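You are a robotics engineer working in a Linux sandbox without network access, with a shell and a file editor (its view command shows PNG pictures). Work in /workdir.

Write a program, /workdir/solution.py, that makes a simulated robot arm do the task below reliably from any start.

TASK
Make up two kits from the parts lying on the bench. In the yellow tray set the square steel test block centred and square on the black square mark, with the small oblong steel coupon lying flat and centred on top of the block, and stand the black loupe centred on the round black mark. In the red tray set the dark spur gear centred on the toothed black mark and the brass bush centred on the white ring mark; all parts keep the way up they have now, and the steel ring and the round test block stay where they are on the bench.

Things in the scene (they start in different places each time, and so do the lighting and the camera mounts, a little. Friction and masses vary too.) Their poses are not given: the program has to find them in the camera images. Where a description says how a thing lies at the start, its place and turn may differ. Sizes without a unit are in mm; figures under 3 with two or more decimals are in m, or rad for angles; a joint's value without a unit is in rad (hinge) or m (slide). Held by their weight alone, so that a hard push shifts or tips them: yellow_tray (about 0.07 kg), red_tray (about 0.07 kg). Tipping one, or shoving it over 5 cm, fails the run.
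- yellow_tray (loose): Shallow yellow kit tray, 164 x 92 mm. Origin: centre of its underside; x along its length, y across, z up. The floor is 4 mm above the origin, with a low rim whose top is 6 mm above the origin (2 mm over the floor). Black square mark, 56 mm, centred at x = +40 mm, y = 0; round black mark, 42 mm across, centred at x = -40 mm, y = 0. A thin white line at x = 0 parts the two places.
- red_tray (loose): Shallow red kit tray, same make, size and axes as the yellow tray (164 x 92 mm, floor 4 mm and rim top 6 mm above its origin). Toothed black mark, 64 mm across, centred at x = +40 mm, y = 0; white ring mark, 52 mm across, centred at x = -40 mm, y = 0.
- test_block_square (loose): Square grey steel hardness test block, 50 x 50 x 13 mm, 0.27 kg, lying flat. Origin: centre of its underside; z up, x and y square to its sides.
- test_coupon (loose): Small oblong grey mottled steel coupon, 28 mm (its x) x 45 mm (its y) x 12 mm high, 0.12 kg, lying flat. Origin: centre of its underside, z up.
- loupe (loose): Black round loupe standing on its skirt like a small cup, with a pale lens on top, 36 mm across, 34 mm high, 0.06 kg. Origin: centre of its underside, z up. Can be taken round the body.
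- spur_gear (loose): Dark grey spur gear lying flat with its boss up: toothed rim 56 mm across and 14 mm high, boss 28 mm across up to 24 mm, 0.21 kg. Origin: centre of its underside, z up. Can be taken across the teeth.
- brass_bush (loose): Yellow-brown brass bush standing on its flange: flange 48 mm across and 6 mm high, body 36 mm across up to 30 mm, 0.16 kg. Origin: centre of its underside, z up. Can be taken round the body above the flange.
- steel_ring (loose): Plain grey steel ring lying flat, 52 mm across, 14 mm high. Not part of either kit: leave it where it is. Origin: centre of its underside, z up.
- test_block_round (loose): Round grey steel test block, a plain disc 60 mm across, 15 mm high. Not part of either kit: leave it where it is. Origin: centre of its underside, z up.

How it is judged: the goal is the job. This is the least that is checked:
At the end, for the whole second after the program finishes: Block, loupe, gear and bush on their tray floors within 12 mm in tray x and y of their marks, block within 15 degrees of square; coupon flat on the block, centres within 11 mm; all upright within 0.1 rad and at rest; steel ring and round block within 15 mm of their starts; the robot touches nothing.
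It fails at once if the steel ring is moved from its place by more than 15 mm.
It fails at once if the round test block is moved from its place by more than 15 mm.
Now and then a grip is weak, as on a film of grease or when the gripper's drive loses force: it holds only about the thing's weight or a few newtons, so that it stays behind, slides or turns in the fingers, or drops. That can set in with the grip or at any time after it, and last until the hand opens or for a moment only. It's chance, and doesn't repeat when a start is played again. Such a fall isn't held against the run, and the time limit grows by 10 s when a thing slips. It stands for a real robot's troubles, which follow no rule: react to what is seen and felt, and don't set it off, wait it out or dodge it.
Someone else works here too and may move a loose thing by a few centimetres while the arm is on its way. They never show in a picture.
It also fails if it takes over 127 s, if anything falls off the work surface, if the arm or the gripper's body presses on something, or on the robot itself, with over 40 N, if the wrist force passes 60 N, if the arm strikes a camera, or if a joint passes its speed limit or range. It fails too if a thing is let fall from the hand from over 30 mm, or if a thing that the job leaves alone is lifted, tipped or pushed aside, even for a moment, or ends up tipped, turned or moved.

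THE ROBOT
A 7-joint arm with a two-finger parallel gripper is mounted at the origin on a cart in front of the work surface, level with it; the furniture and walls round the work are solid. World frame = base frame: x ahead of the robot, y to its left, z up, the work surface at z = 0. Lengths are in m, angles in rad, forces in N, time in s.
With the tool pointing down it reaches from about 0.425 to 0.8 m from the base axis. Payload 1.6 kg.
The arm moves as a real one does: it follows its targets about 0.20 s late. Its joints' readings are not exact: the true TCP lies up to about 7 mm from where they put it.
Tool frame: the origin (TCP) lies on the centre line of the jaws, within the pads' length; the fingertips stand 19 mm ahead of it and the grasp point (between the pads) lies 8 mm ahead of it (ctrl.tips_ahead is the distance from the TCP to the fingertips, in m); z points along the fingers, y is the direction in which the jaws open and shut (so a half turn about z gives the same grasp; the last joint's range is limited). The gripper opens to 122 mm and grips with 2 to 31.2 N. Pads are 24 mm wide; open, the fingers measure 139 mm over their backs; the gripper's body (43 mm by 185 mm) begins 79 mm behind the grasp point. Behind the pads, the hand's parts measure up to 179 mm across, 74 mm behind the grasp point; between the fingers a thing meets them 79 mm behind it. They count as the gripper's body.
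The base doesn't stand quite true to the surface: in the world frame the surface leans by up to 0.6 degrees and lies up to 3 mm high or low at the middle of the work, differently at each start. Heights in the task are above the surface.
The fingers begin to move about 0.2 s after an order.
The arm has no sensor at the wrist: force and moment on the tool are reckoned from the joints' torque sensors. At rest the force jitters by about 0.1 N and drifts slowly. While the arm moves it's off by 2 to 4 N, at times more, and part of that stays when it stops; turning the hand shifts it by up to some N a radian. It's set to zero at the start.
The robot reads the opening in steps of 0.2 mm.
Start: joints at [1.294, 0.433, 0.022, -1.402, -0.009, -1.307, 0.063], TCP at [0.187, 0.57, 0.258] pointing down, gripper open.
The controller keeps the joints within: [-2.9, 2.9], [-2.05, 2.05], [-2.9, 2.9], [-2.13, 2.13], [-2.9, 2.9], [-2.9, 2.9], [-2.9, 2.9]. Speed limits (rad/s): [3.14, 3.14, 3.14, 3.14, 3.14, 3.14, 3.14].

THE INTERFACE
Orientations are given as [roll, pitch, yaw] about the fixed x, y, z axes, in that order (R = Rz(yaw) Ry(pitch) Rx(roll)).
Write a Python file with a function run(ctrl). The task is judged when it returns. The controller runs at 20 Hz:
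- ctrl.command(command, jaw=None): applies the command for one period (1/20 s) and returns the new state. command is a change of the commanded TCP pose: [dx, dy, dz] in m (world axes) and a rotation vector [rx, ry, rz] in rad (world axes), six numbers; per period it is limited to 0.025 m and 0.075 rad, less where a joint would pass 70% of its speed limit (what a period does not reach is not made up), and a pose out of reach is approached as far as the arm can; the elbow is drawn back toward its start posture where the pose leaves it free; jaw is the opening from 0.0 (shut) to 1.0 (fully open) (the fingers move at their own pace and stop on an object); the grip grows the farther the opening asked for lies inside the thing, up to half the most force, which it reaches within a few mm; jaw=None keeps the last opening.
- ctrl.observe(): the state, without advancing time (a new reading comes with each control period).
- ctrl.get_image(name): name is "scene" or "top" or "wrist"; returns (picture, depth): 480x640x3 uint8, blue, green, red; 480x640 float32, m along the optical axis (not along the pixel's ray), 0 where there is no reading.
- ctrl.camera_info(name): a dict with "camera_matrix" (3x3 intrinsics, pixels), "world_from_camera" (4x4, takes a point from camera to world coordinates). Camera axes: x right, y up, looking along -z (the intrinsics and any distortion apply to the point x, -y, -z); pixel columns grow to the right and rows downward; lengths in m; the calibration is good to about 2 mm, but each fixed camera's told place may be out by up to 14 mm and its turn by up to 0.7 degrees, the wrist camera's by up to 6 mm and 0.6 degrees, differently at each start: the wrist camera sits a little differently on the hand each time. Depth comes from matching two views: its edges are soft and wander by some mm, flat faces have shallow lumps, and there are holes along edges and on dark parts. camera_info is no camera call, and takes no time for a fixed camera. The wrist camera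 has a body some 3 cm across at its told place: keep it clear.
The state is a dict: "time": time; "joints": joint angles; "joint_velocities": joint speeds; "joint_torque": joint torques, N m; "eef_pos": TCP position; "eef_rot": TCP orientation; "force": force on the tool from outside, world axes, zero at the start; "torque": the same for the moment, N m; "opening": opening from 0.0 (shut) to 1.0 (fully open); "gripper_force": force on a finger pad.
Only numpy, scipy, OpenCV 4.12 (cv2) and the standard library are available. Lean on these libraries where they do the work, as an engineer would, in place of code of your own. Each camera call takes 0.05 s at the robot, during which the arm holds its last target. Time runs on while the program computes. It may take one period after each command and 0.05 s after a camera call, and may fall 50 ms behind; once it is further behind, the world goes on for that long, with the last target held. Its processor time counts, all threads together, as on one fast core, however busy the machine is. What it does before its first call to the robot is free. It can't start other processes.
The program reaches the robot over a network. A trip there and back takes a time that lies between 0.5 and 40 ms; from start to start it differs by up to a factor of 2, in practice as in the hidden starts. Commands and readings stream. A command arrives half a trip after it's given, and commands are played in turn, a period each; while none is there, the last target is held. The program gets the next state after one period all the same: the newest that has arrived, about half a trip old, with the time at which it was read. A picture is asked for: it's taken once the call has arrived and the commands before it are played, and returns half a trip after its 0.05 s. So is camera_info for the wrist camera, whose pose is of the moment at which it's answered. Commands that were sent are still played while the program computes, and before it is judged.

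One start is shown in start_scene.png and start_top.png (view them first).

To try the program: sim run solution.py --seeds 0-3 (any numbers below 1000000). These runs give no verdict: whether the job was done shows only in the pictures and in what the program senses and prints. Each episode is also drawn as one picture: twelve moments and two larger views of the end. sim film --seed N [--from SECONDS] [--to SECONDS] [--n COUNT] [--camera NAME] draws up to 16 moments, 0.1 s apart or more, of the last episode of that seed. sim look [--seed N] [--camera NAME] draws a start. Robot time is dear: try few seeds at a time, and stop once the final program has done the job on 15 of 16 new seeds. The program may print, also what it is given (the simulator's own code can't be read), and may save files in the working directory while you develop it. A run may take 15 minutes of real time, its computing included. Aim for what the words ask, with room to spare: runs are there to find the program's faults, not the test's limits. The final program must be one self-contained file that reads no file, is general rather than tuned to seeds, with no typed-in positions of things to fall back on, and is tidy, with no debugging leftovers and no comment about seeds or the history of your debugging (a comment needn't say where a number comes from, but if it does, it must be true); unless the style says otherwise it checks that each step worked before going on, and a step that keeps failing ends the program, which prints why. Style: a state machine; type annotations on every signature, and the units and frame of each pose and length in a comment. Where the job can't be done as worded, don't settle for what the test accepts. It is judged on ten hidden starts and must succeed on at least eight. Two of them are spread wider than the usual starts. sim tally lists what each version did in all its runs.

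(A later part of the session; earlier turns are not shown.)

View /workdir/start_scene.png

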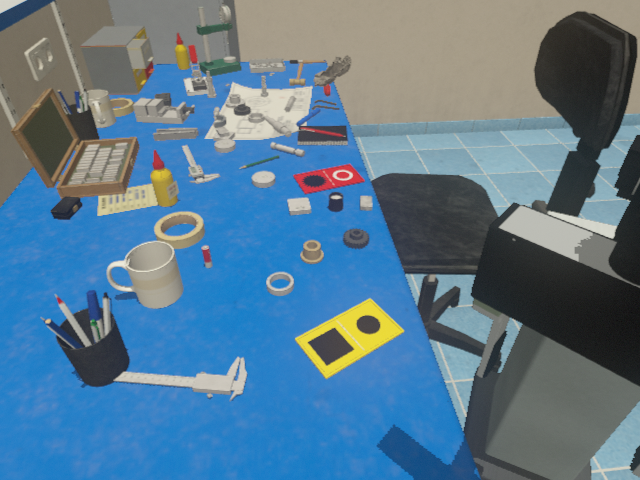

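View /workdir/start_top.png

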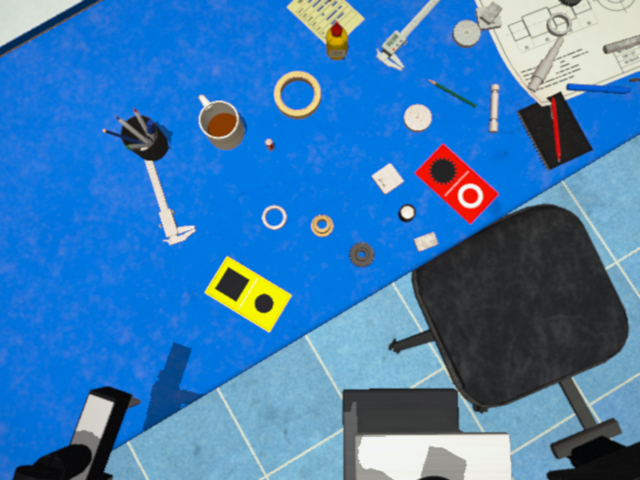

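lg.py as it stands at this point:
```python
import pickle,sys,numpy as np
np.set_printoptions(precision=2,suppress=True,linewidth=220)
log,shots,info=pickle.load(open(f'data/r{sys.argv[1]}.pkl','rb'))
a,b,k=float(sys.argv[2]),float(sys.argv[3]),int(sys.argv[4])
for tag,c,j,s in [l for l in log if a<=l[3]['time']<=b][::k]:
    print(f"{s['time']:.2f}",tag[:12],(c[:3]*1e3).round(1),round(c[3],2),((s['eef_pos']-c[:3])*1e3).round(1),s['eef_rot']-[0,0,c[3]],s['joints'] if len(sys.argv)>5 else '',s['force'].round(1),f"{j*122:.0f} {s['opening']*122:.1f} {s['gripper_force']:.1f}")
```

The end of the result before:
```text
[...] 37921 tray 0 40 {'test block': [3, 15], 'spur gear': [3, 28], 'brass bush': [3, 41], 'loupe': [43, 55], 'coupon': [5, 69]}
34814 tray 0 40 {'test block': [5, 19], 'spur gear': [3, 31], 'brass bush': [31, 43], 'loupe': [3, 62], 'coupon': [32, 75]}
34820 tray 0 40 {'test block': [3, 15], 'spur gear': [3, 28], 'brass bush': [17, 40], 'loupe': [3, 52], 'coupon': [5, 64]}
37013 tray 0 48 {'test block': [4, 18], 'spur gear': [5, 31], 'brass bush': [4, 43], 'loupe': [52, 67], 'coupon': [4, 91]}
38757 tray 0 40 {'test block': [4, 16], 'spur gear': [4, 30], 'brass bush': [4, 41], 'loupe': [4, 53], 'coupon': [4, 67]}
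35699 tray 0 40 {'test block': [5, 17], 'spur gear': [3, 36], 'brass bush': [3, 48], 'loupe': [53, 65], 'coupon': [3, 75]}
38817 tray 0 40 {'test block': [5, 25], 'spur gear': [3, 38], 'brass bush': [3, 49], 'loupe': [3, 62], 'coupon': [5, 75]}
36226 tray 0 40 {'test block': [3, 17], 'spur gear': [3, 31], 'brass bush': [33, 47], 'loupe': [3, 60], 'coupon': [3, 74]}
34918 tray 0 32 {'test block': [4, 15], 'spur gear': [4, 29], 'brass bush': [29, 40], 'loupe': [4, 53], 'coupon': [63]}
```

```bash
cd /workdir; cat > inj.py <<'E'

_cmd=_C.command; _n={}
def _command(s,a,j=None):
    k=_n[s.tag]=_n.get(s.tag,0)+1
    first=s.info['top'][0]['world_from_camera'][0][3]>.37
    if not first and s.tag in('carry:loupe','carry:brass bush','carry:coupon') and 12<k<24:
        j=_n.setdefault(s.tag+'o',s.log[-1][3]['opening'])+.0006/.122
    r=_cmd(s,a,j)
    if first and s.tag=='carry:spur gear' and k>18 and 'rescue:spur gear' not in _n: r=dict(r,gripper_force=5.)
    return r
_C.command=_command
_sel=Job.select
def _select(self):
    if len(self.kitted)==5 and 'p' not in _n and self.arm.ctrl.info['top'][0]['world_from_camera'][0][3]>.37:
        _n['p']=1; self.kitted.discard(BLOCK); print('inject block redo')
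    return _sel(self)
Job.select=_select
E
cat solution.py tail.py inj.py > devinj.py; sim run devinj.py --seeds 10-12
```

```text
seed 10: ran (102.75 s, 0.88 s of it while the program computed)
  peaks (forces smoothed over 0.04 s; joint_speed as a share of its limit): {'wrist_N': 9.46, 'joint_speed': 0.36}
  printed:
      15.7 s  test block: in place, 0.7 mm off centre, skew 0.1 deg, tilt 0.00 rad
      28.3 s  spur gear: in place, 1.9 mm off centre, skew 0.0 deg, tilt 0.01 rad
      40.5 s  brass bush: in place, 0.6 mm off centre, skew 0.0 deg, tilt 0.01 rad
      54.1 s  loupe: in place, 0.3 mm off centre, skew 0.0 deg, tilt 0.03 rad
      69.4 s  coupon: in place, 0.6 mm off centre, skew 0.0 deg, tilt 0.00 rad
    inject block redo
      74.0 s  coupon: slipped out of the fingers
      86.7 s  test block: in place, 0.8 mm off centre, skew 0.1 deg, tilt 0.00 rad
      98.6 s  coupon: in place, 0.3 mm off centre, skew 0.0 deg, tilt 0.01 rad
     101.2 s  both kits are made up
    data/r37921.pkl
seed 11: ran (147.26 s, 0.42 s of it while the program computed)
  peaks (forces smoothed over 0.04 s; joint_speed as a share of its limit): {'wrist_N': 9.87, 'joint_speed': 0.28}
  printed:
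      21.6 s  test block: in place, 1.0 mm off centre, skew 0.5 deg, tilt 0.00 rad
      33.8 s  spur gear: in place, 1.6 mm off centre, skew 0.0 deg, tilt 0.00 rad
      40.9 s  brass bush: slipped out of the fingers
      46.8 s  brass bush: not held firmly, setting it down for a new grip
      60.3 s  brass bush: in place, 1.6 mm off centre, skew 0.0 deg, tilt 0.00 rad
      68.0 s  loupe: not held firmly, setting it down for a new grip
      76.1 s  loupe: slipped out of the fingers
      84.0 s  loupe: not held firmly, setting it down for a new grip
      93.2 s  loupe: not held firmly, setting it down for a new grip
     105.9 s  loupe: in place, 0.5 mm off centre, skew 0.0 deg, tilt 0.00 rad
     113.6 s  coupon: slipped out of the fingers
     121.5 s  coupon: slipped out of the fingers
     130.2 s  coupon: not held firmly, setting it down for a new grip
     143.2 s  coupon: in place, 1.2 mm off centre, skew 0.0 deg, tilt 0.01 rad
     145.8 s  both kits are made up
    data/r34814.pkl
seed 12: ran (76.55 s, 0.22 s of it while the program computed)
  peaks (forces smoothed over 0.04 s; joint_speed as a share of its limit): {'wrist_N': 7.77, 'joint_speed': 0.3}
  printed:
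      15.3 s  test block: in place, 1.6 mm off centre, skew 1.6 deg, tilt 0.00 rad
      27.9 s  spur gear: in place, 0.7 mm off centre, skew 0.0 deg, tilt 0.01 rad
      35.3 s  brass bush: slipped out of the fingers
      47.3 s  brass bush: in place, 0.8 mm off centre, skew 0.0 deg, tilt 0.01 rad
      55.0 s  loupe: slipped out of the fingers
    Stopped: the loupe is not to be seen upright within reach
    data/r34820.pkl
seed 10 drawn, picture: /workdir/pics/film_24_10.png
seed 11 drawn, picture: /workdir/pics/film_24_11.png
seed 12 drawn, picture: /workdir/pics/film_24_12.png
3 run
```

```bash
cd /workdir; python3 lg.py 37921 72 74 2; echo; python3 lg.py 34814 44.5 46.3 1;echo; python3 lg.py 34814 65.5 67.2 1;echo; python3 lg.py 34814 81.7 83.3 2;echo;python3 lg.py 34814 90 92.5 2; echo; python3 lg.py 34814 119 121.5 2;echo; python3 lg.py 34814 127.5 130 2; python3 rep.py 34820 52 60
```

View /workdir/a.png

```text
72.00 grasp:coupon [530.8 406.4  42.4] 0.86 [-0.8  0.8  4.2] [-3.14  0.   -0.01]  [-0.1  0.7  2.7] 46 45.9 0.0
72.10 grasp:coupon [530.8 406.4  42.4] 0.86 [-0.8  0.7  1.4] [-3.14  0.   -0.  ]  [-0.   0.6  2.7] 46 45.9 0.0
72.20 grasp:coupon [530.8 406.4  42.4] 0.86 [-0.7  0.8  0.3] [-3.14  0.   -0.  ]  [0.  1.1 2.3] 46 45.9 0.0
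72.30 grasp:coupon [530.8 406.4  42.4] 0.86 [-0.6  0.9 -0.1] [-3.14 -0.   -0.  ]  [0.1 1.1 2.1] 18 45.9 0.0
72.40 grasp:coupon [530.8 406.4  42.4] 0.86 [-0.6  0.9 -0.3] [-3.14 -0.   -0.  ]  [0.5 1.3 2.2] 18 45.9 0.0
72.50 grasp:coupon [530.8 406.4  42.4] 0.86 [-0.5  0.7 -0.3] [ 3.14 -0.   -0.  ]  [-0.4  1.   2.3] 18 45.3 0.0
72.60 grasp:coupon [530.8 406.4  42.4] 0.86 [-0.3  0.4 -0.4] [ 3.14 -0.   -0.  ]  [0.  0.7 1.9] 18 30.9 0.0
72.70 grasp:coupon [530.8 406.4  42.4] 0.86 [-0.2  0.4 -0.4] [ 3.14 -0.   -0.  ]  [-0.3  0.5  2.1] 18 27.9 15.6
72.80 lift:coupon [530.8 406.4  42.4] 0.86 [-0.2  0.4 -0.4] [ 3.14 -0.   -0.  ]  [-0.4  0.4  2.5] 18 27.9 15.6
72.90 lift:coupon [530.8 406.4  44.4] 0.86 [-0.2  0.4 -2.4] [ 3.14 -0.   -0.  ]  [-0.3  0.4  2.5] 18 28.1 3.2
73.00 lift:coupon [530.8 406.4  46.4] 0.86 [-0.2  0.4 -4.4] [ 3.14 -0.   -0.  ]  [-0.4  0.6  2.6] 18 28.1 3.1
73.10 lift:coupon [530.8 406.4  48.4] 0.86 [-0.2  0.4 -6.4] [ 3.14 -0.   -0.  ]  [-0.2  0.5  2.3] 18 28.1 3.1
73.20 lift:coupon [530.8 406.4  50.4] 0.86 [-1.3 -0.5 -8.4] [-3.14  0.   -0.  ]  [0.  0.5 2.1] 18 28.1 3.1
73.30 lift:coupon [530.8 406.4  52.4] 0.86 [ -2.4  -1.3 -10.4] [-3.14  0.01 -0.  ]  [0.4 1.5 1.2] 18 28.1 3.1
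73.40 lift:coupon [530.8 406.4  54.4] 0.86 [ -2.8  -1.7 -10.8] [-3.14  0.01 -0.  ]  [-0.5  0.6  0.4] 18 28.1 3.1
73.50 rescue:coupo [530.8 406.4  56.4] 0.86 [-2.  -0.8 -8.5] [-3.14  0.01 -0.  ]  [-0.3  1.4  0.7] 18 27.9 3.1
73.60 rescue:coupo [530.8 406.4  56.4] 0.86 [-0.9 -0.3 -4.2] [-3.14  0.   -0.  ]  [0.  0.8 2.1] 18 22.1 0.0
73.70 rescue:coupo [530.8 406.4  56.4] 0.86 [-0.1  0.1 -2. ] [ 3.14  0.   -0.  ]  [-0.7  0.1  1. ] 18 18.4 0.0
73.80 rescue:coupo [530.8 406.4  56.4] 0.86 [-0.2 -0.  -1.2] [-3.14  0.   -0.  ]  [-0.6  0.5  0.5] 18 18.1 0.0
73.90 rescue:coupo [530.8 406.4  56.4] 0.86 [-0.2  0.1 -0.8] [-3.14  0.   -0.  ]  [-0.7  0.5  1. ] 18 18.1 0.0
74.00 rescue:coupo [530.8 406.4  56.4] 0.86 [ 0.  -0.2 -0.6] [ 3.14  0.   -0.  ]  [-0.3  1.2  1.2] 18 18.1 0.0

44.51 grasp:brass  [603.4  68.   57.5] 0.05 [0.1 0.2 5.1] [-3.14 -0.    0.  ]  [-2.1  1.2  2.6] 54 54.0 0.0
44.56 grasp:brass  [603.3  68.   55. ] 0.05 [0.1 0.3 6.1] [-3.14 -0.    0.  ]  [-1.4  0.6  3.2] 54 54.0 0.0
44.61 grasp:brass  [603.3  68.   52.2] 0.05 [0.1 0.3 6.9] [-3.14 -0.    0.  ]  [-1.1  0.7  3.1] 54 54.0 0.0
44.66 grasp:brass  [603.2  67.9  49.4] 0.05 [0.1 0.3 7.5] [-3.14 -0.    0.  ]  [-0.2  0.7  2.6] 54 54.0 0.0
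44.71 grasp:brass  [603.2  67.9  46.5] 0.05 [0.  0.4 7.9] [-3.14 -0.    0.  ]  [-0.4  0.5  3.3] 54 54.0 0.0
44.76 grasp:brass  [603.1  67.9  43.8] 0.05 [0.  0.5 8.1] [-3.14  0.    0.  ]  [-0.1  1.   2.3] 54 54.0 0.0
44.81 grasp:brass  [603.1  67.9  41.2] 0.05 [-0.   0.5  8. ] [-3.14  0.    0.  ]  [-1.   0.9  2.3] 54 54.0 0.0
44.86 grasp:brass  [603.   67.9  38.9] 0.05 [-0.1  0.5  7.7] [3.14 0.   0.  ]  [-1.3  0.2  2.6] 54 54.0 0.0
44.91 grasp:brass  [603.   67.9  36.9] 0.05 [-0.1  0.6  7.1] [3.14 0.   0.  ]  [-1.1  0.4  2.6] 54 54.0 0.0
44.96 grasp:brass  [603.   67.9  35.3] 0.05 [-0.1  0.6  6.3] [3.14 0.   0.  ]  [-1.4  0.   2.1] 54 54.0 0.0
45.01 grasp:brass  [603.   67.9  34.1] 0.05 [-0.2  0.7  5.3] [3.14 0.   0.  ]  [-1.5  0.   2.3] 54 54.0 0.0
45.06 grasp:brass  [602.9  67.9  33.3] 0.05 [-0.2  0.7  4.1] [3.14 0.   0.  ]  [-1.   1.1  2.2] 54 54.0 0.0
45.11 grasp:brass  [602.9  67.9  33.1] 0.05 [-0.2  0.7  2.8] [3.14 0.   0.  ]  [-1.8  1.1  1.4] 54 54.0 0.0
45.16 grasp:brass  [602.9  67.9  33.1] 0.05 [-0.3  0.7  1.7] [3.14 0.   0.  ]  [-1.8  0.6  2.2] 54 54.0 0.0
45.21 grasp:brass  [602.9  67.9  33.1] 0.05 [-0.3  0.8  0.9] [3.14 0.   0.  ]  [-2.   0.7  2. ] 54 54.0 0.0
45.26 grasp:brass  [602.9  67.9  33.1] 0.05 [-0.2  0.8  0.4] [-3.14  0.    0.  ]  [-1.5  0.2  2.1] 54 54.0 0.0
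45.31 grasp:brass  [602.9  67.9  33.1] 0.05 [-0.2  0.8  0.1] [ 3.14 -0.    0.  ]  [-1.7  0.3  1.6] 54 54.0 0.0
45.36 grasp:brass  [602.9  67.9  33.1] 0.05 [-0.1  0.9 -0.1] [ 3.14 -0.    0.  ]  [-1.6 -0.1  1.5] 26 54.0 0.0
45.41 grasp:brass  [602.9  67.9  33.1] 0.05 [-0.1  0.9 -0.2] [-3.14 -0.    0.  ]  [-1.4  0.1  1.4] 26 54.0 0.0
45.46 grasp:brass  [602.9  67.9  33.1] 0.05 [-0.1  0.9 -0.3] [-3.14 -0.    0.  ]  [-1.5 -0.1  1.3] 26 54.0 0.0
45.51 grasp:brass  [602.9  67.9  33.1] 0.05 [-0.1  0.9 -0.3] [-3.14 -0.    0.  ]  [-1.5 -0.3  1.3] 26 54.0 0.0
45.56 grasp:brass  [602.9  67.9  33.1] 0.05 [-0.2  1.  -0.3] [-3.14 -0.    0.  ]  [-1.5 -0.3  1.3] 26 51.7 0.0
45.61 grasp:brass  [602.9  67.9  33.1] 0.05 [-0.2  1.  -0.4] [-3.14 -0.    0.  ]  [-1.5 -0.3  1.3] 26 44.8 0.0
45.66 grasp:brass  [602.9  67.9  33.1] 0.05 [-0.2  0.7 -0.3] [3.14 0.   0.  ]  [-1.1 -1.6  1.7] 26 35.9 0.1
45.71 grasp:brass  [602.9  67.9  33.1] 0.05 [-0.2  0.7 -0.3] [3.14 0.   0.  ]  [-1.8 -0.4  2.2] 26 35.2 15.6
45.76 grasp:brass  [602.9  67.9  33.1] 0.05 [-0.2  0.8 -0.3] [3.14 0.   0.  ]  [-2.  -0.2  1.6] 26 35.2 15.6
45.81 grasp:brass  [602.9  67.9  33.1] 0.05 [-0.2  0.7 -0.3] [3.14 0.   0.  ]  [-1.7  0.2  1.9] 26 35.2 15.6
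45.86 lift:brass b [602.9  67.9  33.1] 0.05 [-0.2  0.8 -0.3] [3.14 0.   0.  ]  [-1.7  0.2  1.9] 26 35.4 7.5
45.91 lift:brass b [602.9  67.9  34.1] 0.05 [-0.2  0.8 -1.4] [-3.14  0.    0.  ]  [-1.7  0.3  1.9] 26 35.5 5.2
45.96 lift:brass b [602.9  67.9  35.1] 0.05 [-0.2  0.8 -2.4] [-3.14  0.    0.  ]  [-1.8  0.1  2. ] 26 35.5 4.9
46.01 lift:brass b [602.9  67.9  36.1] 0.05 [-0.2  0.7 -3.4] [-3.14  0.    0.  ]  [-1.7  0.3  1.8] 26 35.5 4.9
46.06 lift:brass b [602.9  67.9  37.1] 0.05 [-0.2  0.7 -4.4] [-3.14  0.    0.  ]  [-1.7  0.4  1.8] 26 35.5 4.9
46.11 lift:brass b [602.9  67.9  38.1] 0.05 [-0.2  0.7 -5.4] [-3.14  0.    0.  ]  [-1.6  0.4  1.9] 26 35.5 4.9
46.16 lift:brass b [602.9  67.9  39.1] 0.05 [-0.4  0.7 -6.4] [-3.14  0.    0.  ]  [-0.9  0.4  1.3] 26 35.5 4.9
46.21 lift:brass b [602.9  67.9  40.1] 0.05 [-1.1  0.6 -7.4] [3.14 0.   0.  ]  [-0.1  0.1  0.9] 26 35.5 4.9
46.26 lift:brass b [602.9  67.9  41.1] 0.05 [-1.8  0.4 -8.4] [3.14 0.01 0.  ]  [-0.3  0.4  1.9] 26 35.5 4.9

65.53 lift:loupe [563.6 208.3  70.2] 0.22 [ 0.2  0.2 -2.4] [-3.14 -0.    0.  ]  [-1.6 -0.2  1. ] 26 34.8 15.6
65.58 lift:loupe [563.6 208.3  70.2] 0.22 [-0.   0.2 -1.7] [-3.14 -0.    0.  ]  [-1.7 -0.3  1.6] 26 34.8 15.6
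65.63 lift:loupe [563.6 208.3  70.2] 0.22 [-0.2  0.1 -1.4] [-3.14 -0.    0.  ]  [-1.4 -0.2  1.5] 26 34.8 15.6
65.75 carry:loupe [563.6 208.3  70.2] 0.22 [-0.3  0.1 -1. ] [3.14 0.   0.  ]  [-1.6 -0.3  1.3] 26 34.8 15.6
65.80 carry:loupe [563.3 208.7  70.2] 0.22 [-0.  -0.3 -0.9] [3.14 0.   0.  ]  [-1.6 -0.6  1.3] 26 34.8 15.6
65.85 carry:loupe [562.5 210.   70.2] 0.23 [ 0.8 -1.6 -0.9] [ 3.14  0.   -0.  ]  [-1.5 -0.5  1.2] 26 34.8 15.6
65.90 carry:loupe [561.1 212.2  70.2] 0.23 [ 2.  -3.5 -0.8] [ 3.14  0.   -0.  ]  [-1.4 -0.2  1.3] 26 34.8 15.6
65.95 carry:loupe [559.3 215.2  70.2] 0.24 [ 3.7 -5.8 -0.5] [ 3.14 -0.   -0.01]  [-1.5  0.2  1.3] 26 34.8 15.6
66.00 carry:loupe [556.8 219.   70.2] 0.25 [ 5.7 -8.2 -0.1] [ 3.14 -0.   -0.01]  [-1.6  0.4  1.7] 26 34.8 15.6
66.05 carry:loupe [553.9 223.6  70.2] 0.26 [  8.  -10.7   0.5] [-3.14 -0.   -0.02]  [-1.4  0.4  1.9] 26 34.8 15.6
66.10 carry:loupe [550.5 229.   70.2] 0.27 [ 10.9 -13.2   1.2] [ 3.14 -0.   -0.03]  [-1.2  0.1  1.4] 26 34.8 15.6
66.15 carry:loupe [546.7 235.   70.3] 0.28 [ 12.8 -16.3   1.5] [ 3.14 -0.01 -0.03]  [-1.  -0.8  2.3] 26 34.8 15.6
66.20 carry:loupe [542.4 241.8  70.3] 0.29 [ 13.9 -18.9   1.2] [ 3.14 -0.   -0.04]  [-1.4 -0.9  2. ] 26 34.8 15.6
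66.25 carry:loupe [537.7 249.2  70.3] 0.31 [ 14.8 -20.9   0.8] [ 3.14 -0.   -0.04]  [-0.2  0.9  2.1] 26 34.8 15.6
66.30 carry:loupe [532.6 257.2  70.3] 0.32 [ 15.6 -22.5   0.5] [ 3.14 -0.   -0.04]  [-0.8  0.4  1.9] 26 34.8 15.6
66.35 carry:loupe [527.2 265.8  70.3] 0.34 [ 16.4 -24.1   0.3] [ 3.14 -0.   -0.05]  [-0.  -0.   1.8] 35 34.8 15.6
66.40 carry:loupe [521.5 274.8  70.3] 0.36 [ 17.3 -25.7   0.1] [ 3.14 -0.   -0.05]  [-0.3 -0.7  1.7] 35 34.8 15.6
66.45 carry:loupe [515.6 284.2  70.3] 0.38 [ 18.2 -27.2  -0. ] [ 3.14 -0.   -0.05]  [-0.7 -0.9  2. ] 35 34.8 15.6
66.50 carry:loupe [509.4 293.9  70.4] 0.4 [ 19.  -28.5  -0.1] [-3.14 -0.   -0.06]  [-0.9 -0.   1.4] 35 34.8 15.6
66.55 carry:loupe [503.  304.   70.4] 0.42 [ 19.7 -29.7  -0.2] [-3.14 -0.   -0.06]  [-0.6 -0.5  1.6] 35 35.2 2.9
66.60 rescue:loupe [496.5 314.3  70.4] 0.44 [ 20.3 -30.7  -0.3] [-3.14 -0.   -0.06]  [-0.2 -1.1  1.4] 26 35.4 0.7
66.65 rescue:loupe [496.5 314.3  70.4] 0.44 [ 14.2 -21.   -0.3] [-3.14 -0.   -0.04]  [-1.1  0.5  1.9] 26 35.4 0.4
66.70 rescue:loupe [496.5 314.3  70.4] 0.44 [  8.4 -11.8  -0.2] [-3.14 -0.   -0.02]  [-0.4 -1.1  1. ] 26 35.4 0.3
66.75 rescue:loupe [496.5 314.3  70.4] 0.44 [ 2.6 -2.9 -0.2] [-3.14 -0.   -0.  ]  [-1.7 -1.1  2.5] 26 35.4 0.0
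66.80 rescue:loupe [496.5 314.3  70.4] 0.44 [-0.9  3.1 -0.3] [-3.14 -0.    0.01]  [-1.5  2.1  0.5] 26 33.8 15.6
66.85 rescue:loupe [496.5 314.3  70.4] 0.44 [-1.2  2.5 -0.5] [-3.14 -0.    0.01]  [-0.8  0.4  1.9] 26 33.8 15.5
66.90 rescue:loupe [496.5 314.3  70.4] 0.44 [-0.8  0.9 -0.3] [-3.14  0.    0.01]  [-0.5  1.   1.9] 26 33.8 15.5
66.95 rescue:loupe [496.5 314.3  70.4] 0.44 [-0.  -0.5 -0.5] [-3.14  0.    0.01]  [-0.8  0.4  2. ] 26 33.8 15.5
67.00 rescue:loupe [496.5 314.3  70.4] 0.44 [ 0.9 -1.8 -0.4] [3.14 0.   0.  ]  [-1.4  0.9  1.9] 26 33.8 15.5
67.05 rescue:loupe [496.5 314.3  70.4] 0.44 [ 2.  -3.  -0.3] [ 3.14 -0.    0.  ]  [-1.2  0.3  2.5] 26 33.8 15.5
67.10 rescue:loupe [496.5 314.3  70.4] 0.44 [ 2.1 -3.3 -0.3] [ 3.14 -0.   -0.  ]  [-1.1  0.4  1.7] 26 33.8 15.5

81.73 lift:loupe [494.3 302.2  34.6] 0.6 [-1.9 -1.1 -7.2] [3.14 0.01 0.  ]  [-0.8 -0.5  2.1] 26 34.4 15.6
81.83 lift:loupe [494.3 302.2  37.9] 0.6 [-1.2 -0.6 -7. ] [3.14 0.   0.  ]  [-1.2 -0.4  1.8] 26 34.4 15.6
81.93 lift:loupe [494.3 302.2  46.7] 0.6 [ -1.   -0.4 -11.8] [-3.14  0.    0.  ]  [-0.7  0.4  1.7] 26 34.4 15.6
82.03 lift:loupe [494.3 302.2  57.5] 0.6 [ -0.7  -0.2 -15.7] [-3.14  0.    0.  ]  [-0.5 -0.7  0.1] 26 34.4 15.6
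82.13 lift:loupe [494.3 302.2  66.2] 0.6 [ -0.2   0.1 -15.1] [3.14 0.   0.  ]  [-1.6 -0.4  1.5] 26 34.4 15.6
82.23 lift:loupe [494.3 302.2  69.6] 0.6 [ 0.2  0.3 -9.4] [ 3.14 -0.    0.  ]  [-1.5  1.   1.1] 26 34.4 15.6
82.33 lift:loupe [494.3 302.2  69.6] 0.6 [ 0.3  0.3 -3.8] [ 3.14 -0.    0.  ]  [-1.1  0.1  1.5] 26 34.4 15.6
82.43 lift:loupe [494.3 302.2  69.6] 0.6 [-0.   0.2 -1.8] [-3.14 -0.    0.  ]  [-1.  -0.6  1.3] 26 34.4 15.6
82.61 rescue:loupe [494.3 302.2  69.6] 0.6 [-0.3  0.1 -1. ] [-3.14  0.    0.  ]  [-0.7  0.3  0.7] 26 34.4 15.6
82.71 rescue:loupe [494.3 302.2  69.6] 0.6 [-0.3  0.1 -0.9] [-3.14  0.    0.  ]  [-0.8  0.6  0.6] 26 34.4 15.6
82.81 rescue:loupe [494.3 302.2  69.6] 0.6 [-0.2  0.1 -0.7] [-3.14  0.    0.  ]  [-0.8  0.6  0.7] 26 34.4 15.6
82.97 rescue:loupe [494.3 302.2  69.3] 0.6 [-0.2  0.1 -0.3] [-3.14  0.    0.  ]  [-1.3  0.2  0.9] 26 34.4 15.6
83.08 rescue:loupe [494.3 302.2  66.9] 0.6 [-0.2  0.1  2. ] [-3.14  0.    0.  ]  [-1.3  0.1  0.9] 26 34.4 15.6
83.17 rescue:loupe [494.3 302.2  62.5] 0.6 [0.5 0.6 6.5] [-3.14 -0.    0.  ]  [-1.3 -0.2  0.5] 26 34.4 15.6
83.28 rescue:loupe [494.3 302.2  56.5] 0.6 [ 2.2  1.8 12.5] [-3.14 -0.01  0.  ]  [-0.5  0.1  0.9] 26 34.4 15.6

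90.02 lift:loupe [494.2 302.5  32.5] 0.6 [-3.2 -2.  -9. ] [-3.14  0.01  0.  ]  [-0.7  1.1  1. ] 26 34.4 15.6
90.12 lift:loupe [494.2 302.5  34.5] 0.6 [-2.3 -1.3 -7.4] [-3.14  0.01  0.  ]  [-1.9  0.5  1.6] 26 34.4 15.6
90.22 lift:loupe [494.2 302.5  37.8] 0.6 [-1.2 -0.6 -7.1] [-3.14  0.    0.  ]  [-1.4 -0.8  0.3] 26 34.4 15.6
90.32 lift:loupe [494.2 302.5  46.5] 0.6 [ -1.2  -0.1 -11.9] [-3.14  0.    0.  ]  [-0.7 -1.1 -0.3] 26 34.4 15.6
90.42 lift:loupe [494.2 302.5  57.4] 0.6 [ -1.1   0.4 -15.8] [-3.14  0.    0.  ]  [-0.8 -0.4  0.7] 26 34.4 15.6
90.52 lift:loupe [494.2 302.5  66.1] 0.6 [ -0.6   0.7 -15.2] [-3.14  0.    0.  ]  [-0.5  0.7  0.5] 26 34.4 15.6
90.62 lift:loupe [494.2 302.5  69.5] 0.6 [-0.   0.7 -9.5] [-3.14 -0.    0.  ]  [-1.  -0.1  1.3] 26 34.4 15.6
90.72 lift:loupe [494.2 302.5  69.5] 0.6 [ 0.1  0.7 -3.8] [-3.14 -0.    0.  ]  [-0.1 -0.3  1.5] 26 34.4 15.6
90.82 lift:loupe [494.2 302.5  69.5] 0.6 [-0.2  0.4 -1.8] [-3.14 -0.    0.  ]  [-1.7  0.6  1. ] 26 34.4 15.6
90.98 carry:loupe [494.2 302.5  69.5] 0.6 [-0.4  0.2 -1. ] [-3.14  0.    0.  ]  [-0.9  0.6  0.7] 35 34.4 15.6
91.08 carry:loupe [492.7 305.2  69.5] 0.6 [ 1.2 -2.5 -0.9] [-3.14  0.    0.  ]  [-1.5  0.9  0.7] 26 34.4 15.6
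91.18 carry:loupe [488.1 313.2  69.5] 0.61 [ 5.1 -9.3 -0.7] [ 3.14  0.   -0.01]  [-1.1  0.1  1.1] 26 35.0 0.7
91.28 rescue:loupe [484.8 319.   69.5] 0.62 [  5.8 -10.5  -0.5] [ 3.14  0.   -0.01]  [-0.1 -0.6  1.6] 26 34.4 15.6
91.38 rescue:loupe [484.8 319.   69.5] 0.62 [ 2.4 -4.4 -0.4] [ 3.14  0.   -0.  ]  [0.2 0.  2.1] 26 34.4 15.6
91.48 rescue:loupe [484.8 319.   69.5] 0.62 [-0.6  0.6 -0.4] [ 3.14 -0.    0.01]  [-0.6 -0.1  1.9] 26 34.4 15.6
91.58 rescue:loupe [484.8 319.   69.5] 0.62 [-2.4  3.6 -0.5] [-3.14 -0.    0.01]  [-0.7  0.7  2.4] 26 34.4 15.6
91.68 rescue:loupe [484.8 319.   69.5] 0.62 [-1.3  1.4 -0.4] [3.14 0.   0.01]  [-0.6  1.3  2.3] 26 34.4 15.6
91.78 rescue:loupe [484.8 319.   69.5] 0.62 [ 0.2 -0.5 -0.5] [3.14 0.   0.  ]  [-0.7  0.4  1.8] 26 34.4 15.6
91.88 rescue:loupe [484.8 319.   69.5] 0.62 [ 1.  -1.9 -0.5] [ 3.14  0.   -0.  ]  [-1.   0.4  1.4] 26 34.4 15.6
92.05 rescue:loupe [484.8 319.   69.3] 0.62 [ 0.2 -0.5 -0.2] [3.14 0.   0.  ]  [-0.7 -1.2  1.3] 26 34.4 15.6
92.15 rescue:loupe [484.8 319.   67.2] 0.62 [ 0.3 -0.7  1.8] [3.14 0.   0.  ]  [-0.9 -0.3  1.1] 26 34.4 15.6
92.25 rescue:loupe [484.8 319.   63.3] 0.62 [ 1.  -0.5  5.7] [ 3.14 -0.    0.  ]  [-0.8  0.1  1.3] 26 34.4 15.6
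92.35 rescue:loupe [484.8 319.   57.9] 0.62 [ 2.6  0.4 11.1] [ 3.14 -0.01  0.  ]  [-1.2 -1.1  2.1] 26 34.4 15.6
92.45 rescue:loupe [484.8 319.   51.6] 0.62 [ 4.3  1.5 15. ] [ 3.14 -0.01  0.  ]  [-2.1 -0.5  3.4] 26 34.4 15.6

119.00 lift:coupon [619.1 330.7  24.1] 0.74 [-0.  -0.  -4.4] [3.14 0.   0.  ]  [-0.8 -0.2  3.9] 18 27.9 15.6
119.10 lift:coupon [619.1 330.7  26.1] 0.74 [-0.7 -0.1 -6.4] [-3.14  0.    0.  ]  [ 0.  -0.1  3.4] 18 27.9 15.6
119.20 lift:coupon [619.1 330.7  28.1] 0.74 [-1.8 -0.4 -8.3] [-3.14  0.01  0.  ]  [0.9 0.  2.9] 18 27.9 15.6
119.30 lift:coupon [619.1 330.7  30.1] 0.74 [ -2.7  -0.9 -10.2] [-3.14  0.01  0.  ]  [ 1.4 -0.3  2.5] 18 27.9 15.6
119.40 lift:coupon [619.1 330.7  32.1] 0.74 [ -4.4  -1.6 -11.4] [-3.14  0.01  0.  ]  [0.2 0.  1.1] 18 27.9 15.6
119.50 lift:coupon [619.1 330.7  34.1] 0.74 [-3.3 -1.2 -9.3] [-3.14  0.01  0.  ]  [ 0.1 -0.6  0.4] 18 27.9 15.6
119.60 lift:coupon [619.1 330.7  36.1] 0.74 [-1.1  0.1 -6.7] [-3.14  0.    0.  ]  [-1.1  0.2  0.8] 18 27.9 15.6
119.70 lift:coupon [619.1 330.7  43.3] 0.74 [ -1.    0.2 -10.2] [-3.14  0.    0.  ]  [-1.   0.2  1.8] 18 27.9 15.6
119.80 lift:coupon [619.1 330.7  54.4] 0.74 [ -1.    0.1 -15.6] [-3.14  0.    0.  ]  [-1.7  0.3 -1. ] 18 27.9 15.6
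119.90 lift:coupon [619.1 330.7  64.2] 0.74 [ -0.5   0.2 -16.1] [-3.14  0.    0.  ]  [-0.8 -0.3  0.1] 18 27.9 15.6
120.00 lift:coupon [619.1 330.7  68.1] 0.74 [  0.2   0.4 -10.1] [ 3.14 -0.    0.  ]  [-1.5 -0.2  0. ] 18 27.9 15.6
120.10 lift:coupon [619.1 330.7  68.1] 0.74 [ 0.4  0.5 -3.7] [ 3.14 -0.    0.  ]  [-0.1 -0.6  1.4] 18 27.9 15.6
120.20 lift:coupon [619.1 330.7  68.1] 0.74 [ 0.1  0.2 -1.6] [ 3.14 -0.    0.  ]  [-1.1 -0.  -0.1] 18 27.9 15.6
120.37 carry:coupon [619.1 330.7  68.1] 0.74 [-0.3 -0.  -1.1] [3.14 0.   0.  ]  [-0.4  0.9  0.2] 28 27.9 15.6
120.47 carry:coupon [617.5 332.5  68.1] 0.74 [ 1.2 -1.8 -0.9] [3.14 0.   0.  ]  [-0.2  1.   0.3] 28 27.9 15.6
120.57 carry:coupon [613.  337.9  68.1] 0.74 [ 5.8 -7.2 -0.5] [3.14 0.   0.  ]  [-0.3  0.5  0.7] 28 28.2 0.0
120.67 rescue:coupo [609.6 341.9  68.1] 0.74 [ 8.  -7.6  1.5] [ 3.14 -0.   -0.  ]  [-0.4 -1.   1.6] 18 28.4 0.0
120.77 rescue:coupo [609.6 341.9  68.1] 0.74 [ 4.8 -1.1  2.4] [ 3.14 -0.01  0.  ]  [-0.5 -0.2  3.7] 18 28.4 0.0
120.87 rescue:coupo [609.6 341.9  68.1] 0.74 [0.5 3.4 1.4] [ 3.14 -0.    0.01]  [-0.8 -0.2  1.9] 18 21.1 0.0
120.97 rescue:coupo [609.6 341.9  68.1] 0.74 [-1.8  5.7  0.5] [-3.14 -0.    0.01]  [-0.7 -0.7  4.1] 18 18.4 0.0
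121.07 rescue:coupo [609.6 341.9  68.1] 0.74 [-0.9  2.9  0.1] [-3.14 -0.    0.01]  [-0.8  0.9  2.5] 18 18.1 0.0
121.17 rescue:coupo [609.6 341.9  68.1] 0.74 [ 0.4  0.  -0.2] [-3.14 -0.    0.  ]  [-1.2 -0.5  2.5] 18 18.1 0.0
121.27 rescue:coupo [609.6 341.9  68.1] 0.74 [ 1.1 -1.6 -0.2] [-3.14 -0.   -0.  ]  [0.7 1.1 2.6] 18 18.1 0.0
121.37 rescue:coupo [609.6 341.9  68.1] 0.74 [ 0.2 -0.2 -0.4] [-3.14 -0.    0.  ]  [-0.3 -0.2  3. ] 18 18.1 0.0
121.47 rescue:coupo [609.6 341.9  68.1] 0.74 [-0.3  0.7 -0.4] [-3.14 -0.    0.  ]  [-0.9 -0.   2.1] 18 18.1 0.0

127.53 lift:coupon [622.5 321.5  68. ] 0.29 [ 0.4  0.3 -6.6] [-3.14 -0.    0.  ]  [-0.   0.5  1.2] 18 27.9 15.5
127.62 lift:coupon [622.5 321.5  68. ] 0.29 [ 0.3  0.3 -2.4] [-3.14 -0.    0.  ]  [0.  1.4 0.3] 18 27.9 15.5
127.72 lift:coupon [622.5 321.5  68. ] 0.29 [-0.2  0.1 -1.4] [-3.14 -0.    0.  ]  [-0.9  0.5  0.7] 18 27.9 15.5
127.89 carry:coupon [622.1 321.9  68. ] 0.29 [ 0.  -0.4 -1.1] [3.14 0.   0.  ]  [-1.   0.6  0.6] 18 27.9 15.5
127.99 carry:coupon [619.2 325.5  68. ] 0.3 [ 2.9 -3.7 -0.8] [ 3.14  0.   -0.01]  [-0.9  0.3  0.7] 18 27.9 15.5
128.09 rescue:coupo [613.4 332.5  68. ] 0.32 [  8.6 -10.    0.2] [ 3.14 -0.   -0.02]  [-0.8 -0.5  1.4] 18 27.9 15.6
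128.19 rescue:coupo [613.4 332.5  68. ] 0.32 [ 7.  -5.3  1.7] [-3.14 -0.01 -0.01]  [-0.5  0.1  1.1] 18 27.9 15.6
128.29 rescue:coupo [613.4 332.5  68. ] 0.32 [ 2.9 -0.4  1.2] [-3.14 -0.   -0.  ]  [-0.6  0.2  0.9] 18 27.9 15.6
128.39 rescue:coupo [613.4 332.5  68. ] 0.32 [-0.3  3.3  0.4] [-3.14 -0.    0.01]  [-2.  -0.2  1.3] 18 27.9 15.6
128.49 rescue:coupo [613.4 332.5  68. ] 0.32 [-2.   5.4 -0.1] [-3.14 -0.    0.01]  [-1.2  0.7  0.9] 18 27.9 15.6
128.59 rescue:coupo [613.4 332.5  68. ] 0.32 [-1.   2.7 -0.2] [-3.14 -0.    0.01]  [-1.1  1.7  1.1] 18 27.9 15.6
128.69 rescue:coupo [613.4 332.5  68. ] 0.32 [ 0.1  0.2 -0.4] [-3.14 -0.    0.  ]  [-1.5  0.6  1.4] 18 27.9 15.6
128.79 rescue:coupo [613.4 332.5  68. ] 0.32 [ 1.3 -2.3 -0.4] [ 3.14 -0.   -0.  ]  [-1.1  0.   1.1] 18 27.9 15.6
128.97 rescue:coupo [613.4 332.5  68. ] 0.32 [ 0.2 -0.4 -0.5] [-3.14 -0.    0.  ]  [-1.5 -0.4  1. ] 18 27.9 15.6
129.07 rescue:coupo [613.4 332.5  67. ] 0.32 [ 0.3 -0.5  0.5] [ 3.14 -0.    0.  ]  [-1.6 -0.3  0.7] 18 27.9 15.6
129.17 rescue:coupo [613.4 332.5  63.9] 0.32 [ 0.5 -0.6  3.4] [ 3.14 -0.    0.  ]  [-1.9  0.2  0.7] 18 27.9 15.6
129.27 rescue:coupo [613.4 332.5  59.2] 0.32 [ 0.8 -0.9  7.4] [-3.14 -0.    0.  ]  [-1.4  0.5  1.1] 18 27.9 15.6
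129.37 rescue:coupo [613.4 332.5  53.2] 0.32 [ 1.7 -1.1 12.5] [-3.14 -0.01  0.  ]  [-1.3  0.8  1.4] 18 27.9 15.6
129.47 rescue:coupo [613.4 332.5  46.5] 0.32 [ 2.2 -0.9 16.3] [-3.14 -0.01  0.  ]  [-0.8 -0.1  1.9] 18 27.9 15.6
129.57 rescue:coupo [613.4 332.5  39.9] 0.32 [ 1.7 -0.7 15. ] [-3.14 -0.01  0.  ]  [-0.4  0.6  3.2] 18 27.9 15.6
129.67 rescue:coupo [613.4 332.5  33.9] 0.32 [ 1.1 -0.8 12.6] [-3.14 -0.    0.  ]  [-1.   0.8  2. ] 18 27.9 15.6
129.77 rescue:coupo [613.4 332.5  29.1] 0.32 [ 0.4 -0.2  9.7] [-3.14 -0.    0.  ]  [-0.7  0.3  2.6] 18 27.9 15.6
129.87 rescue:coupo [613.4 332.5  26.1] 0.32 [-0.   0.1  6.7] [-3.14 -0.    0.  ]  [-0.8  1.2  1.5] 18 27.9 15.6
129.97 rescue:coupo [613.4 332.5  25. ] 0.32 [-0.3  0.3  3.4] [-3.14  0.    0.  ]  [ 0.3 -0.4  1.8] 18 27.9 15.6
[  81.5   -4.3 -128.4]
53.1 lift:loupe [525.1  96.2  73.1] tips 51.4 max 83 tray None
     held [525.8  97.6] y18.4 b47.0 t0.005
56.2 search:loupe [673.1 -59.9 180.2] tips 156.2 max 36 tray [718.5 -28.2] y50.5 b0.0 t0.000
      [] ['lock']
57.3 search:loupe [604.1 -52.  183.7] tips 160.8 max 36 tray [718.7 -27.4] y50.4 b0.0 t0.000
      [] []
58.6 search:loupe [704.4   1.6 182.5] tips 159.0 max 36 tray [718.7 -26.2] y50.7 b0.0 t0.000
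      [] ['lock', 'upon']
59.8 search:loupe [ 694.4 -119.4  182.9] tips 158.9 max 36 tray [718.2 -28.4] y50.8 b0.0 t0.000
      [] ['lock']
```

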